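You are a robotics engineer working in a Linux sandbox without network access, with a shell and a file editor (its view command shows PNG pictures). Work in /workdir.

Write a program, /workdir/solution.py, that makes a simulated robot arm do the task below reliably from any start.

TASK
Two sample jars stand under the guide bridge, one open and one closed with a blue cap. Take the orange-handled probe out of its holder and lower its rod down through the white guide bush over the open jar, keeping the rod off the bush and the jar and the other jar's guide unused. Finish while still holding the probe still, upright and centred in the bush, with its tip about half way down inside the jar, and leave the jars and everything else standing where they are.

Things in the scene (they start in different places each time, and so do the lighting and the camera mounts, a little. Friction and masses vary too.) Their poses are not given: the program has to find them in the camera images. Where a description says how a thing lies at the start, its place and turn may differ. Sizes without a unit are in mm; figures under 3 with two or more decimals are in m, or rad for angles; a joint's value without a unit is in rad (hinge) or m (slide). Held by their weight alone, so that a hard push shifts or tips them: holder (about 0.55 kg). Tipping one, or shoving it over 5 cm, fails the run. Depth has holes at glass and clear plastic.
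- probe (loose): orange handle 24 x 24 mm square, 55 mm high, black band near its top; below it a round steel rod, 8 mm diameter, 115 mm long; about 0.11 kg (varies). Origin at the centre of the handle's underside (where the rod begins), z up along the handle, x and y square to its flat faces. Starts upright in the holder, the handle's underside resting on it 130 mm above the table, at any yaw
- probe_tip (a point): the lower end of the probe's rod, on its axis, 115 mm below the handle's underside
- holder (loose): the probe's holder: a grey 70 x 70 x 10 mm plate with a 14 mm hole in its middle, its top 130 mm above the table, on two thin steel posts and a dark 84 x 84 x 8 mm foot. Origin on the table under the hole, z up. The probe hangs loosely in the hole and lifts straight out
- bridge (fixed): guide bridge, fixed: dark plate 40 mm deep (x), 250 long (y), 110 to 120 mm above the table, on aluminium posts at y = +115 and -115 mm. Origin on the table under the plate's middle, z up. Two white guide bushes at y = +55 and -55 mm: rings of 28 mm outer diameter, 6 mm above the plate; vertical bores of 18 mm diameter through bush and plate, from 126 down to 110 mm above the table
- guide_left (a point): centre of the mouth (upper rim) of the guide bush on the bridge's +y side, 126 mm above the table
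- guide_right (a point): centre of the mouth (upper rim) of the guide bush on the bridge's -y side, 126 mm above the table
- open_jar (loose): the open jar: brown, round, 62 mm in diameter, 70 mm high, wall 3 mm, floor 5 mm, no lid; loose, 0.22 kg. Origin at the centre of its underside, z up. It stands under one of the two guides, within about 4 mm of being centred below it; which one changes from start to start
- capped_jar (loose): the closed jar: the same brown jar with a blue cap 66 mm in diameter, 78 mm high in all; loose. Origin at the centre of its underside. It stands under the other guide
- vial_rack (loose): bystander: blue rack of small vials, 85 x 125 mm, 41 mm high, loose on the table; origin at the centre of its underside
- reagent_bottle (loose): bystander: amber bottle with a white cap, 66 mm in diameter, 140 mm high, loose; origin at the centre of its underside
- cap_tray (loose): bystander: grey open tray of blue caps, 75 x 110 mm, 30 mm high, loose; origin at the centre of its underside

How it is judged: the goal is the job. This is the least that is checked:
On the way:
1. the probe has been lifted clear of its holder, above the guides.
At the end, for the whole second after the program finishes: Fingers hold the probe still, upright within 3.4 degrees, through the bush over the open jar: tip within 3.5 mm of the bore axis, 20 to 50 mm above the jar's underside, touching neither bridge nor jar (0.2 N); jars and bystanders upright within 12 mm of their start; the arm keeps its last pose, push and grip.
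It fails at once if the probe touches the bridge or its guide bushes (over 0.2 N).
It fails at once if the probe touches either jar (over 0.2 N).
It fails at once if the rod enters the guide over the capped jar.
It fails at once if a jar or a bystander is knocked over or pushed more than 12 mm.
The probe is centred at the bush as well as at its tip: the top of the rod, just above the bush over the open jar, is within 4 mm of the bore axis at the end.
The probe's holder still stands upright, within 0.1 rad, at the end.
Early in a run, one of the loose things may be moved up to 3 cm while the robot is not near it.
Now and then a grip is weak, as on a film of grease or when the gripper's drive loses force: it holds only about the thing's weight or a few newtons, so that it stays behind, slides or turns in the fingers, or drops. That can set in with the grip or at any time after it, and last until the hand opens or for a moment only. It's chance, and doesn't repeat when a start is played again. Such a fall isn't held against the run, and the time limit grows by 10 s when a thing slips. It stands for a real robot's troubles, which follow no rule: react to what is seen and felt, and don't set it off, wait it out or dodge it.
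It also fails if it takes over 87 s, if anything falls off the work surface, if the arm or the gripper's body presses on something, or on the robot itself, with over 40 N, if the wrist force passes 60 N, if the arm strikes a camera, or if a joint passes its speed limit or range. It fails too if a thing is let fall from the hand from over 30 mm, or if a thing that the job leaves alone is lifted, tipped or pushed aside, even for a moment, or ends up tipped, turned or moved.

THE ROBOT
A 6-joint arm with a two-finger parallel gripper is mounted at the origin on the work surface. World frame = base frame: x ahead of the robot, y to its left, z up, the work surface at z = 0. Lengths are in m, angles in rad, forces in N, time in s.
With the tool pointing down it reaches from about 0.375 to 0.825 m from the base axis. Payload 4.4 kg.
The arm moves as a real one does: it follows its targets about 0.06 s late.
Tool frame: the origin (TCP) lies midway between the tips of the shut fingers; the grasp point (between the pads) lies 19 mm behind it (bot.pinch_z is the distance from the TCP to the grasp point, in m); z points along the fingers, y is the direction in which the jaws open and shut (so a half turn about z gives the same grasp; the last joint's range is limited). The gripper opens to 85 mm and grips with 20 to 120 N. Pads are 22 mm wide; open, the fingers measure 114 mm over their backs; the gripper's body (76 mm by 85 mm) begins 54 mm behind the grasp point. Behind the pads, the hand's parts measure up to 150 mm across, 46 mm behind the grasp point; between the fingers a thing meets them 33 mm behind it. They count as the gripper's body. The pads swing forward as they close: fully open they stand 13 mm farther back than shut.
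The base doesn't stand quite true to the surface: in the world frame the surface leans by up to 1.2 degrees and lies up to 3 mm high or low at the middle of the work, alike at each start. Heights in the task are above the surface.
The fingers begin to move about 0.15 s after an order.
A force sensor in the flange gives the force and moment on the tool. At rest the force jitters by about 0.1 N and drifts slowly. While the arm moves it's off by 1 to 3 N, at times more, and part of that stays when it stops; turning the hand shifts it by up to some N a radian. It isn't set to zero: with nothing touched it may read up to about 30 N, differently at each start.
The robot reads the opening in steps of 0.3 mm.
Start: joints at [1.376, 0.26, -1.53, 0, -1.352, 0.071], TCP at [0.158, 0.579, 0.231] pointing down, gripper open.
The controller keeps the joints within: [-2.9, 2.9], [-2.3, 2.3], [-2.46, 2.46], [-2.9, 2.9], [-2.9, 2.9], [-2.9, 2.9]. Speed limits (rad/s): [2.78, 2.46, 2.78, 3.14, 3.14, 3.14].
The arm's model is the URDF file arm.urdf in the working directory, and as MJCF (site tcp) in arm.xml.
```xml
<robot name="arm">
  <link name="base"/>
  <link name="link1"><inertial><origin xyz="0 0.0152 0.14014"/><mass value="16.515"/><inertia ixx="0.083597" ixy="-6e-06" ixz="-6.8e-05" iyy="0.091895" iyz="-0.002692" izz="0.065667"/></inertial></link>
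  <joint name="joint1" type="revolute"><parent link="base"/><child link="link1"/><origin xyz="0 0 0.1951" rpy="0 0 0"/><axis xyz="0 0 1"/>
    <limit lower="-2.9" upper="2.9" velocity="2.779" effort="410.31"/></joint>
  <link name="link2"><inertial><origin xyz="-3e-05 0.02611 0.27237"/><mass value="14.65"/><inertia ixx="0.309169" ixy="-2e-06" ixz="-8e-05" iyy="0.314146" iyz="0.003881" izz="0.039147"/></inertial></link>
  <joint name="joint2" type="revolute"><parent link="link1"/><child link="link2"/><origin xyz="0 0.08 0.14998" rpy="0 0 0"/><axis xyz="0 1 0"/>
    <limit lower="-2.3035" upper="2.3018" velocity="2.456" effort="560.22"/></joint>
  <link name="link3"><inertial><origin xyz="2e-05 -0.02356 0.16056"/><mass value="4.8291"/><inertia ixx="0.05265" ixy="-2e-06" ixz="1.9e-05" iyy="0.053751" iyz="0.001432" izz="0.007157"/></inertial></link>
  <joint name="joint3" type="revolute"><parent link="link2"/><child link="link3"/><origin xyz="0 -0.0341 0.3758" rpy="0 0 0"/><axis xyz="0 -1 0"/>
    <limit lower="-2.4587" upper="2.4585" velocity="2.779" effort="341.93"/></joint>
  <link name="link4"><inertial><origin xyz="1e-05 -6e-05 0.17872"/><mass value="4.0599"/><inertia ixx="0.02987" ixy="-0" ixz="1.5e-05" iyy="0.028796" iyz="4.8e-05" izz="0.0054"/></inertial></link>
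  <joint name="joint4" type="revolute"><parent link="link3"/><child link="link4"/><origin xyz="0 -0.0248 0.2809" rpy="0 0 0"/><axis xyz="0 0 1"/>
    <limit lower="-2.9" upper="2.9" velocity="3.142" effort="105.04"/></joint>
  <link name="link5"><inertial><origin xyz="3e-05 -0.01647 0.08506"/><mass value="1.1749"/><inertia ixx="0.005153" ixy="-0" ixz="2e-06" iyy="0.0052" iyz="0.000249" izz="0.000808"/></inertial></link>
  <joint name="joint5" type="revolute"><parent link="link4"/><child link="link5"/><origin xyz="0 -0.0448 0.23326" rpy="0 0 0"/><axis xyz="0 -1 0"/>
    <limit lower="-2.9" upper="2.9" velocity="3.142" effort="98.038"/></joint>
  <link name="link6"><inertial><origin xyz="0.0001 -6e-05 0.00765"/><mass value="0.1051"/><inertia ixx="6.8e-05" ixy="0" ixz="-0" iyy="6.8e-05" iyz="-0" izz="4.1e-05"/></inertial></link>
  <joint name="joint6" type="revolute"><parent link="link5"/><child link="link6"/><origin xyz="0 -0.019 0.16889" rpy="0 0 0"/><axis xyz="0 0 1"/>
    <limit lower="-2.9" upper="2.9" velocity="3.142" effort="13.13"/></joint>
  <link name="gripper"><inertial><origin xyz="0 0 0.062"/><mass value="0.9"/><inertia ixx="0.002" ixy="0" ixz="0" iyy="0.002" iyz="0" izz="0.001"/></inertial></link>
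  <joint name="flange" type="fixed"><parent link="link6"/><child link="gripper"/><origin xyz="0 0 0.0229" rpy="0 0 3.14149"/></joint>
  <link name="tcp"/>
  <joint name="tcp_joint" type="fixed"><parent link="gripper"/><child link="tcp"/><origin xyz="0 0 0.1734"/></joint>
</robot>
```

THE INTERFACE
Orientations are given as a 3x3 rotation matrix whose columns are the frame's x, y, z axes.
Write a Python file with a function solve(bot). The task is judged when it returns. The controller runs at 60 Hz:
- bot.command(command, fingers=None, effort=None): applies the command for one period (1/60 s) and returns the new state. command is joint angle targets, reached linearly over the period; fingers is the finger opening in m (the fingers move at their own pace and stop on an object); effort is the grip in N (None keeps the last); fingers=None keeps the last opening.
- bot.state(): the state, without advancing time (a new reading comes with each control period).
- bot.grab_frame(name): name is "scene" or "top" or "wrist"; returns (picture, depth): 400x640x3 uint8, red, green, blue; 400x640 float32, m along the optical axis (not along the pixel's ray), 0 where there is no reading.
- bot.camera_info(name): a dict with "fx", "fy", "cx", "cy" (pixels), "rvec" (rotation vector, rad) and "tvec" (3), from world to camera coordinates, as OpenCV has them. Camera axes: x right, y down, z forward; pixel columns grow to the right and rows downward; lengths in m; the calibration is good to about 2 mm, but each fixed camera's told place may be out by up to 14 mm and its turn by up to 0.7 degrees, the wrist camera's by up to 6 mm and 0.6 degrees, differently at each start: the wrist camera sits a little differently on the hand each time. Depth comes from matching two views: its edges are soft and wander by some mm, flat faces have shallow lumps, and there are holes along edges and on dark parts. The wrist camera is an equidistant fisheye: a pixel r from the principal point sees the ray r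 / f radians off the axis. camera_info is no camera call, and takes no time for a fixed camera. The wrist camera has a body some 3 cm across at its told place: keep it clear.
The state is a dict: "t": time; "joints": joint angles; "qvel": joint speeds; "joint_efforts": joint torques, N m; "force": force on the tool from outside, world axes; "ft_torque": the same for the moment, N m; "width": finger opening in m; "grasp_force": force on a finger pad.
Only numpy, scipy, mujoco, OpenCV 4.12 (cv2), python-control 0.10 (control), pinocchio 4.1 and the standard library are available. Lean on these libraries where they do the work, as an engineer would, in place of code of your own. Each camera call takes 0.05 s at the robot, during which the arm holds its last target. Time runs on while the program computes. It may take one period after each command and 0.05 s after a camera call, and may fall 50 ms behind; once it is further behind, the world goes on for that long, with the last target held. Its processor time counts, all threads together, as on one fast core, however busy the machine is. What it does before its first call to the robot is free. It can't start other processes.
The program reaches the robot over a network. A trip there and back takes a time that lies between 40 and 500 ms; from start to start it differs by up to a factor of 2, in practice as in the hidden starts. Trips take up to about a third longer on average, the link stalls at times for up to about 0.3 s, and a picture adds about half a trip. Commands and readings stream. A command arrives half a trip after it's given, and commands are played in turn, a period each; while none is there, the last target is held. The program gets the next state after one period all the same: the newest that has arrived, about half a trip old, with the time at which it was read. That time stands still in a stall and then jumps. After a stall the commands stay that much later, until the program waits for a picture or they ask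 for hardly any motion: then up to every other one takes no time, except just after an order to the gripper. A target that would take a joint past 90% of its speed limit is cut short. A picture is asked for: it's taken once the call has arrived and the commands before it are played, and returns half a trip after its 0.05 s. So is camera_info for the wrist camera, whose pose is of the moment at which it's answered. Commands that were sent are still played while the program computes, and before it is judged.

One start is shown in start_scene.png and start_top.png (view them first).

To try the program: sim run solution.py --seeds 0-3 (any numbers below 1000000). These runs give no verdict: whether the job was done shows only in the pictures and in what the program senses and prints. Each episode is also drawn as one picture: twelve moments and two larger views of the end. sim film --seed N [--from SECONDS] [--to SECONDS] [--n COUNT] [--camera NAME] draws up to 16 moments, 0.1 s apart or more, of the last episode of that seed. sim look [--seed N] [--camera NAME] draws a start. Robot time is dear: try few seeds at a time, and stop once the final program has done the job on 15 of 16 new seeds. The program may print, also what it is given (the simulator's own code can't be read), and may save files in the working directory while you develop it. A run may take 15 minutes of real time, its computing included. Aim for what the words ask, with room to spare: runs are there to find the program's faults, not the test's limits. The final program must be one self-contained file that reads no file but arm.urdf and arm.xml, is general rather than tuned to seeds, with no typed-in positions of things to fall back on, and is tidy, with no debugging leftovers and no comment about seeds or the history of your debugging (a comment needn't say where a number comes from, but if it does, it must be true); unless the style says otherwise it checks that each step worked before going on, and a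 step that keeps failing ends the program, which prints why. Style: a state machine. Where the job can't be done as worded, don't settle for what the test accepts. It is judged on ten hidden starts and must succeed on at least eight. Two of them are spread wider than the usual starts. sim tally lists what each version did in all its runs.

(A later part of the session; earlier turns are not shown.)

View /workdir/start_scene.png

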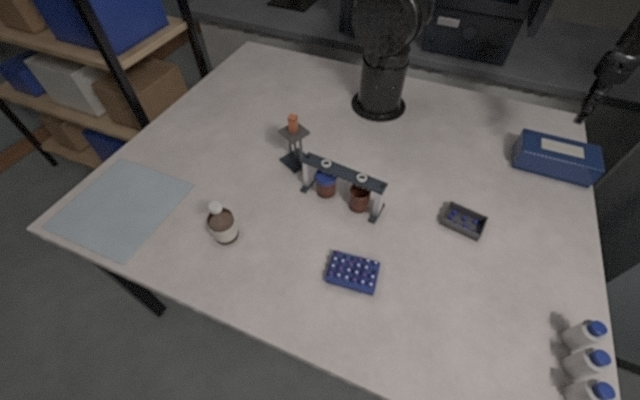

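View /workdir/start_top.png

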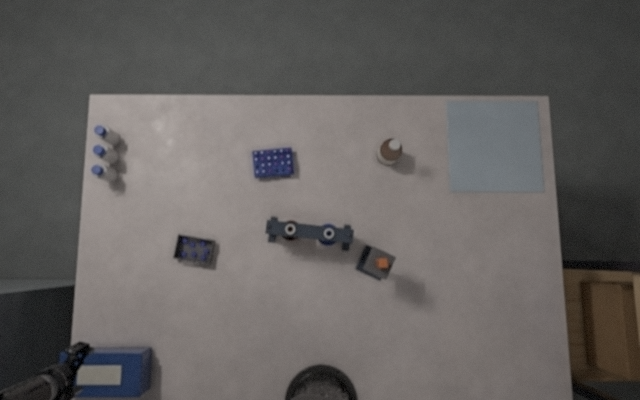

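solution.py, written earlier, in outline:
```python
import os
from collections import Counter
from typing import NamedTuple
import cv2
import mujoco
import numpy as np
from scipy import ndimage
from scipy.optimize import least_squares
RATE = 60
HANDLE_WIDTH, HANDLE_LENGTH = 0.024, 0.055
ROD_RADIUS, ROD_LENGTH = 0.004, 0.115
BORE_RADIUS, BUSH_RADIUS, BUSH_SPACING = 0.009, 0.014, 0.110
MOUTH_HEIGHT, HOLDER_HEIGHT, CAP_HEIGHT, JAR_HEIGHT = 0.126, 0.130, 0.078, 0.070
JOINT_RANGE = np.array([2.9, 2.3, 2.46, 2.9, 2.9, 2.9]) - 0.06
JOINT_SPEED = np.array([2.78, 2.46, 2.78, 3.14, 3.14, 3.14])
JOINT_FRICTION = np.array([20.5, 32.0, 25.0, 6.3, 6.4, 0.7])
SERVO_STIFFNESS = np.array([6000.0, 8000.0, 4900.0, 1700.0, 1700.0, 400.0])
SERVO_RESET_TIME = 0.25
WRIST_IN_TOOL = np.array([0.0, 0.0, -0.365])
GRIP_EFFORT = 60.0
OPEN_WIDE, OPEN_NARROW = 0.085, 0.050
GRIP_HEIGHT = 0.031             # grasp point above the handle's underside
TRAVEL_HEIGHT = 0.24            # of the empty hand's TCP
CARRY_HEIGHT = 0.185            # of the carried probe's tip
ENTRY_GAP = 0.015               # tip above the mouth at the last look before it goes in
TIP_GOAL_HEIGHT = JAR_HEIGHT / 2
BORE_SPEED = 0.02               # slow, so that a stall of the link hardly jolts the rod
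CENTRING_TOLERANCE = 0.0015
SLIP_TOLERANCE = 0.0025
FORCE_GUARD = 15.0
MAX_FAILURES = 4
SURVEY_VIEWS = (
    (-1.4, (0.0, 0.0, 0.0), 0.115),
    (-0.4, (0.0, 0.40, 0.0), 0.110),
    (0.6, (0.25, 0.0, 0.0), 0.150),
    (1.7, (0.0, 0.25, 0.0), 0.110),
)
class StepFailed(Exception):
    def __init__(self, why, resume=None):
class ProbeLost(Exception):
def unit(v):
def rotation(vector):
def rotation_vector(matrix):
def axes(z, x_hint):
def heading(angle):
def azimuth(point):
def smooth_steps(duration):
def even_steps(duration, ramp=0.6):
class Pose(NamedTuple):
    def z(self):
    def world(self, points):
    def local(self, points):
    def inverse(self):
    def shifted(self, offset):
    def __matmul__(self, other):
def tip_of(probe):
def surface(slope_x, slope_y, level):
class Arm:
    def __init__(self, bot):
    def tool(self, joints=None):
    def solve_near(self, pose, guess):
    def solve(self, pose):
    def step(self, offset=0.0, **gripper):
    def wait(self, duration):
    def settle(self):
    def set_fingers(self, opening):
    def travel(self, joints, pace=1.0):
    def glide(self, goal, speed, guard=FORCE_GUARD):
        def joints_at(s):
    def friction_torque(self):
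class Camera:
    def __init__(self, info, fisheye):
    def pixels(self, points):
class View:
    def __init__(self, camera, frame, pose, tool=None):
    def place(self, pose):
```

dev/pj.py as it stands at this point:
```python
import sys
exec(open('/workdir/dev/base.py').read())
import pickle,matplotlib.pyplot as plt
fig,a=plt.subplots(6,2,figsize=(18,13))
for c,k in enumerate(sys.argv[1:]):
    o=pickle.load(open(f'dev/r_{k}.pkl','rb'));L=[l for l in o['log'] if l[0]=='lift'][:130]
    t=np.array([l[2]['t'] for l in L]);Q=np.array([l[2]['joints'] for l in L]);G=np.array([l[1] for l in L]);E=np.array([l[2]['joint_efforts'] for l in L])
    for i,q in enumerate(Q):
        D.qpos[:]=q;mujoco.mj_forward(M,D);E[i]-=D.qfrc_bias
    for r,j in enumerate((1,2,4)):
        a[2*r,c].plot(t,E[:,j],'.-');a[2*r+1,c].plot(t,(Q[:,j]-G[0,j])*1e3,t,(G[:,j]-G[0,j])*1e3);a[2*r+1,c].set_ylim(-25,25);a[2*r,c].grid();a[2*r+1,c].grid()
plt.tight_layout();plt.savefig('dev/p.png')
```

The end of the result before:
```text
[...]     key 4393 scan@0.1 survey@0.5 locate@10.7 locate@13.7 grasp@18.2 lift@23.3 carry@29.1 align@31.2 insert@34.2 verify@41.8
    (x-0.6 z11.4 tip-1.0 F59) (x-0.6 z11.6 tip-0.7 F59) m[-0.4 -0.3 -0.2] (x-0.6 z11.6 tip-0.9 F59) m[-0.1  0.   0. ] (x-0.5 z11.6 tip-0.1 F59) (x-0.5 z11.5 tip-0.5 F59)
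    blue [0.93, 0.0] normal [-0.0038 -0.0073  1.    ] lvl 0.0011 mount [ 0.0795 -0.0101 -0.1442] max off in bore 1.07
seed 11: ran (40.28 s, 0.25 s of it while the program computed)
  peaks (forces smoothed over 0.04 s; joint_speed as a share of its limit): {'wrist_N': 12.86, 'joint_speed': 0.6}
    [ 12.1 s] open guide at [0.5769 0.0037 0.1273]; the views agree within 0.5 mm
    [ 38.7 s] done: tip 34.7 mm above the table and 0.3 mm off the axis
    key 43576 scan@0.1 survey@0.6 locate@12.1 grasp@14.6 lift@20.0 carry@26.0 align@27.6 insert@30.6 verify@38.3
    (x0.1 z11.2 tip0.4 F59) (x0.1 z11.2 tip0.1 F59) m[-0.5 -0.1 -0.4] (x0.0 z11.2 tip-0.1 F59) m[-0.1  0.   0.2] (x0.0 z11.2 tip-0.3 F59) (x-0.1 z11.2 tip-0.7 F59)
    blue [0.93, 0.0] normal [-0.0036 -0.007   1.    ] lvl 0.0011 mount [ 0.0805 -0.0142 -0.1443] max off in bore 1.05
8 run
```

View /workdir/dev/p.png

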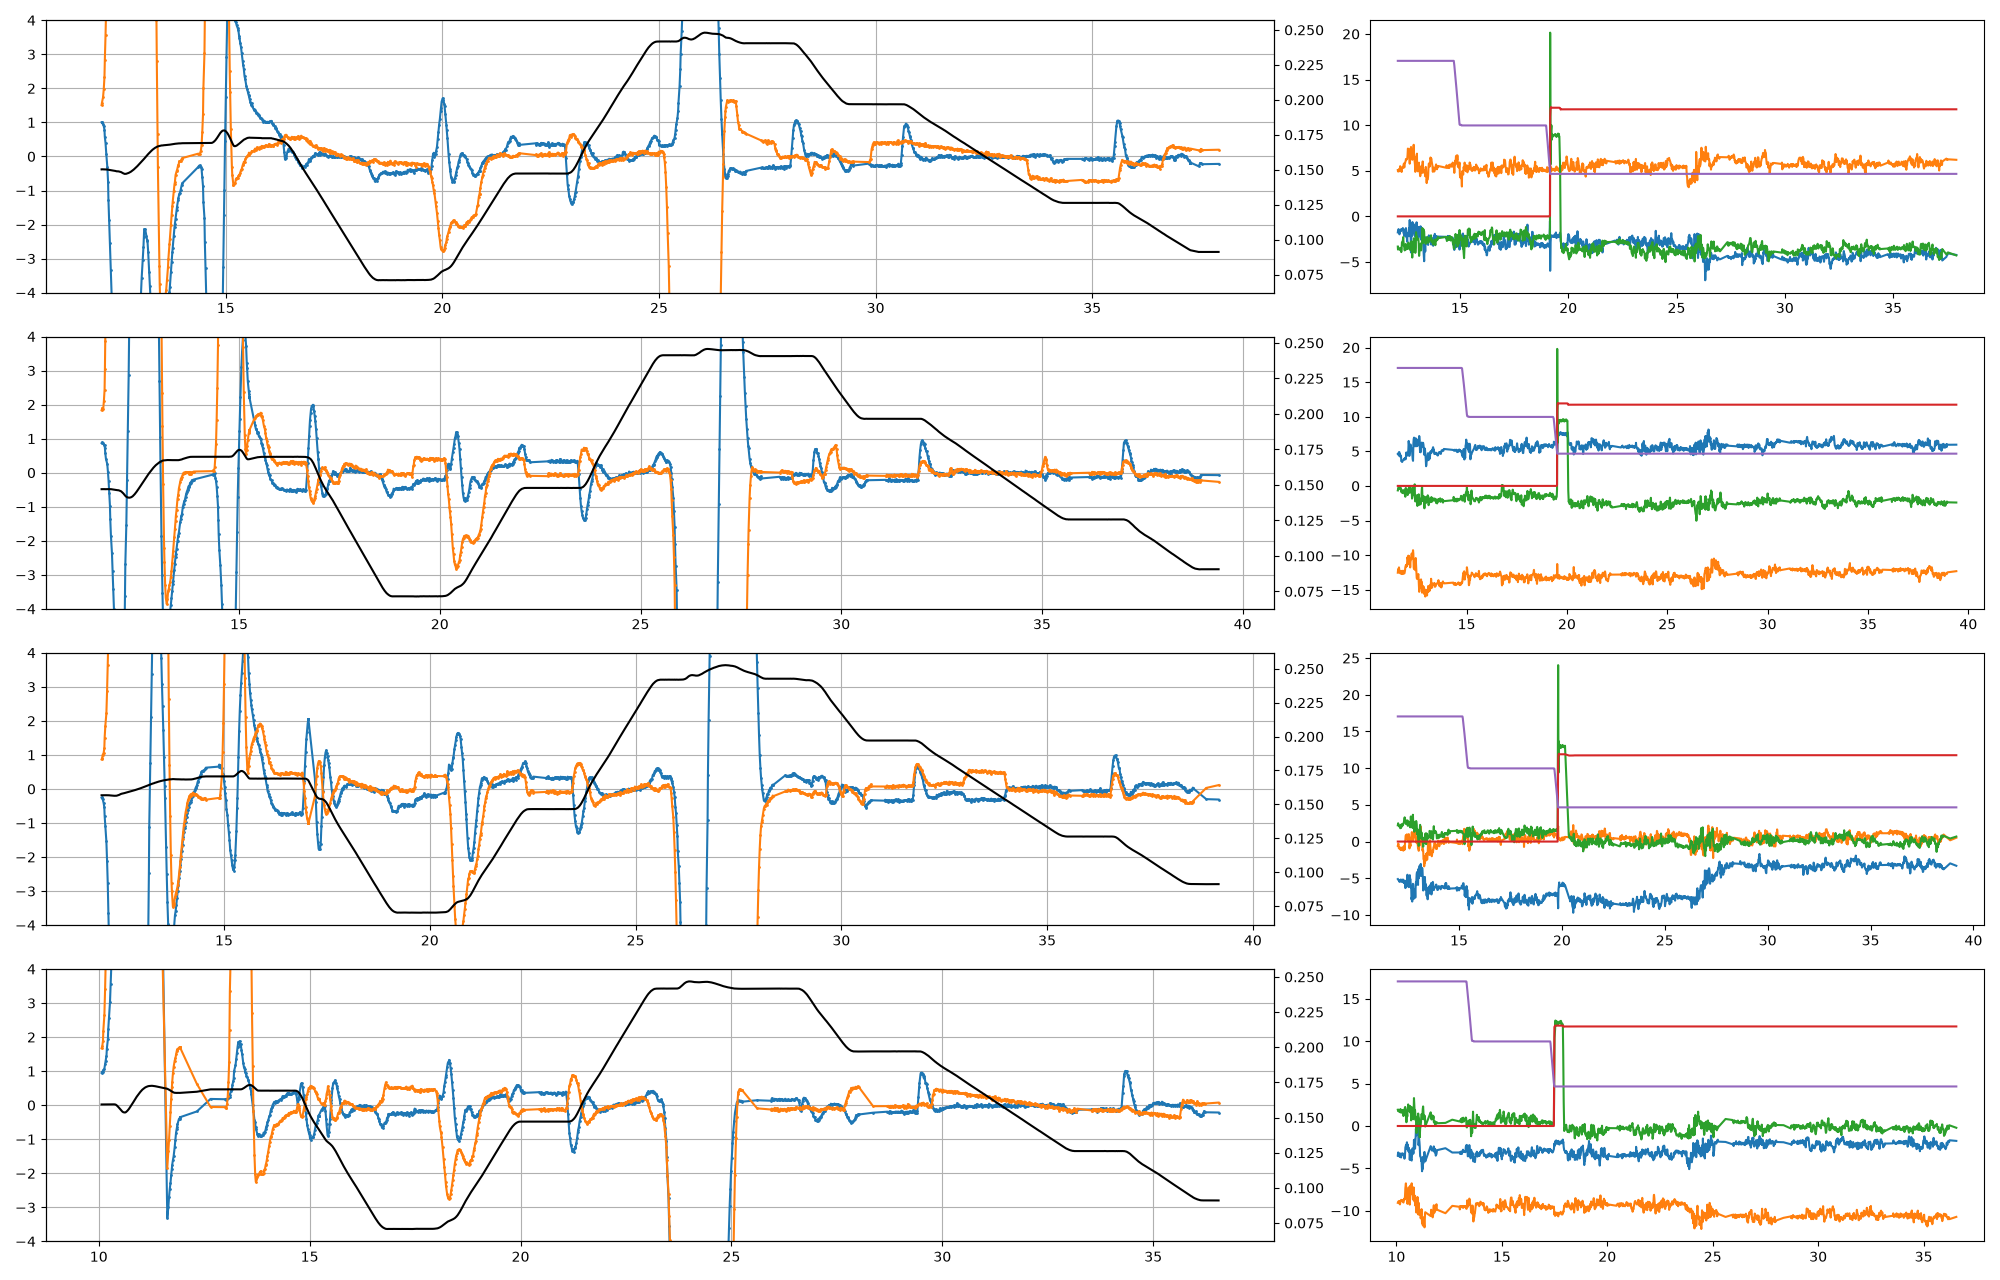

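```bash
cd /workdir; sed -i 's/enumerate((1,2,4))/enumerate((0,1,2,4))/; s/subplots(6,2/subplots(8,2/' dev/pj.py; python dev/pj.py 36782 3359; cat > dev/t2.py <<'E'
import sys;sys.path.insert(0,'/workdir')
from solution import *
import pickle,glob
np.set_printoptions(precision=3,suppress=True,linewidth=170)
for k in (36782,3359):
    o=pickle.load(open(f'dev/r_{k}.pkl','rb'))
    for l in [l for l in o['log'] if 4<l[2]['t']<7.3][::14]:print(l[2]['t'],(l[2]['joints']-l[1])*1e3,l[2]['qvel']*1e3,l[2]['joint_efforts'][1],l[2]['force'])
ims=[]
for f in sorted(glob.glob('dev/r_*.pkl')):
    o=pickle.load(open(f,'rb'));c=Camera(o['info']['top'],False);v=View(c,o['frames'][0][2],c.told);tb=fit_table(v,np.array([.55,0,0]),.5)
    h=handle_points(v,tb);print(f,None if h is None else (len(h),tb.local(np.median(h,0))))
    if '4393' in f and '24393' not in f:
        im=v.colour.astype('u1');m=im.copy();m[v.orange()]=(0,255,0);cv2.imwrite('dev/v.png',cv2.resize(np.vstack([im,m])[...,::-1],None,fx=2,fy=2))
E
python dev/t2.py
```

View /workdir/dev/p.png

View /workdir/dev/v.png

```text
4.1833 [  61.576  211.791  245.244 -114.833 -202.538 -362.294] [ -70.967 -517.26  -437.018   35.72    34.987   66.601] 249.13539144027658 [-10.89   -2.05   -4.607]
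4.4167 [  66.464  250.186  295.702 -117.996 -202.629 -363.646] [-205.428 -402.505 -746.963  422.685  707.636 1215.977] -451.2287618002724 [-5.257  1.129 -1.197]
4.6583 [  19.7     71.155   74.937  -34.294  -59.754 -102.109] [-135.187 -713.801 -637.272  258.181  446.369  804.766] 84.20717390027937 [-8.906  1.984 -4.681]
4.8917 [ 3.535 -7.094  4.306 -2.61  -4.719 -3.899] [-17.945   8.709 -47.189  33.716  60.377  85.568] 91.043505571407 [-8.994  2.989 -3.784]
5.125 [ 1.775  7.796  3.524 -0.699 -1.22  -0.347] [-8.03  44.016 -0.316  3.126  5.416  1.693] -15.209529381499415 [-9.461  2.96  -4.682]
5.35 [ 0.424  9.695  3.478 -0.272 -0.431 -0.191] [-3.031 -0.28  -0.074  1.645  2.439  0.365] -2.9427412313700883 [-9.039  2.253 -3.55 ]
5.5917 [ 0.008  9.738  0.197 -0.102 -0.119 -0.038] [-0.565  0.273 -5.748  0.25   1.286 -0.093] -2.892572740710027 [-8.826  2.709 -3.839]
5.825 [-0.027  9.731  0.065 -0.015  0.006 -0.093] [-0.557 -1.21  -0.203  0.452  0.374  0.546] -2.89945125497905 [-8.963  2.664 -3.875]
6.05 [-0.042  9.682 -0.005 -0.004 -0.029 -0.034] [-0.585 -0.365 -0.594 -0.47  -0.237 -0.752] -2.895031431379513 [-9.094  2.732 -3.889]
6.2833 [-0.017  9.749  0.065 -0.002 -0.025  0.014] [-0.22  -0.288  0.086  0.325  0.03  -0.229] -2.895321944154935 [-9.52   2.493 -3.827]
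6.525 [ 0.009  9.72   0.045  0.004 -0.001  0.03 ] [-0.2    0.349  0.907 -0.791 -0.497  0.177] -2.8971368066150522 [-9.167  2.492 -4.076]
6.7583 [ 0.036  9.692  0.049  0.026  0.024 -0.021] [ 0.08  -0.234  0.633  0.386 -0.165  0.314] -2.903524905592986 [-9.219  2.745 -4.134]
6.9833 [-0.026  9.717  0.065  0.02  -0.002  0.035] [ 0.559  0.142 -0.245 -0.112  0.495  0.538] -2.888756551492189 [-9.117  2.511 -3.842]
7.225 [ 0.05   9.668  0.014 -0.014 -0.025  0.021] [-0.076  0.124  0.297  0.585  0.059 -0.575] -2.892431084395411 [-9.206  2.518 -3.833]
4.0083 [  42.981  118.904  110.691  -56.927  -73.036 -168.489] [-230.351 -763.025 -675.65   347.228  422.187 1031.087] -5.336104464215379 [-1.998  9.101  2.73 ]
4.2417 [  8.493   0.773   3.846  -9.261 -15.366 -20.725] [ -70.42  -265.224 -225.489   98.684  120.784  303.987] 134.1116373746931 [-1.317  8.042  2.832]
4.4667 [ 3.503 -3.385 -6.172 -1.634 -3.466 -0.879] [-6.92  98.179  0.253  7.162 13.317  5.576] 47.53556676015462 [-1.622  7.245  2.871]
4.7083 [ 1.079  8.364 -1.796 -0.599 -1.102 -0.377] [-8.418  0.252 20.019  2.343  5.697  1.356] 17.22387056598757 [-1.961  7.723  3.194]
4.9417 [ 0.158  8.406 -0.336 -0.139 -0.426 -0.1  ] [-1.312  0.283 -0.907  1.226  1.671  0.333] 17.194316800369542 [-1.978  7.692  3.1  ]
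5.175 [-0.015  8.345 -0.353 -0.05  -0.113 -0.028] [-0.447 -0.238  0.337  1.04   0.391 -0.067] 17.18750323555954 [-2.025  7.672  2.818]
5.4083 [ 0.002  8.407 -0.312  0.022 -0.049  0.018] [-0.091  0.226 -0.867  0.174  0.366 -0.269] 17.199598604862622 [-2.486  8.003  2.841]
5.6417 [ 0.024  8.398 -0.289 -0.004 -0.006 -0.021] [-0.246  0.703  0.176 -0.102  0.278 -0.809] 17.18947648153173 [-2.386  7.958  2.804]
5.875 [-0.013  8.417 -0.358 -0.006  0.054  0.012] [-0.231 -0.739 -0.532 -0.04  -0.57   0.153] 17.196837260216007 [-2.04   7.763  3.165]
6.1083 [ 0.022  8.429 -0.356  0.073 -0.01  -0.02 ] [ 0.542 -0.168  1.003 -0.541  0.02   0.136] 17.196652259349328 [-2.224  7.901  3.107]
6.3417 [-0.019  8.396 -0.36  -0.055 -0.026 -0.002] [ 0.065 -0.23   1.541 -0.223 -0.962  0.542] 17.201714236935437 [-2.231  7.936  3.136]
6.575 [ 0.05   8.409 -0.341 -0.031  0.005 -0.003] [ 0.548  0.404 -0.131 -0.244 -0.388  0.392] 17.194577623186397 [-2.258  8.17   2.822]
6.8 [-0.025  8.362 -0.293  0.008  0.006  0.018] [-1.015  0.198  0.181 -0.34  -0.763 -0.586] 17.200031699978837 [-2.211  7.851  2.722]
7.0417 [-0.007  8.401 -0.369  0.006  0.008  0.021] [ 0.169 -0.455  0.008 -0.141 -0.309 -0.183] 17.196896144051596 [-2.086  7.771  2.747]
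7.275 [ -0.529   5.532  -3.814   0.144   2.927 -11.512] [-0.31  -0.729 -0.605 -0.465 -0.247  0.136] 17.199909597872498 [-1.944  7.879  2.867]
dev/r_11345.pkl (172, array([ 0.475, -0.238,  0.161]))
dev/r_22688.pkl (181, array([ 0.436, -0.296,  0.165]))
dev/r_24393.pkl (144, array([ 0.573, -0.303,  0.168]))
dev/r_25646.pkl (120, array([ 0.462, -0.108,  0.174]))
dev/r_32511.pkl (156, array([ 0.566, -0.287,  0.169]))
dev/r_3359.pkl (129, array([ 0.561, -0.338,  0.176]))
dev/r_36782.pkl (146, array([ 0.624, -0.243,  0.175]))
dev/r_43576.pkl (137, array([ 0.444, -0.182,  0.168]))
dev/r_4393.pkl (35, array([ 0.365, -0.865,  0.179]))
dev/r_46840.pkl (185, array([ 0.378, -0.367,  0.17 ]))
dev/r_55352.pkl (180, array([ 0.524, -0.337,  0.168]))
dev/r_8086.pkl (123, array([ 0.49 , -0.225,  0.174]))
```

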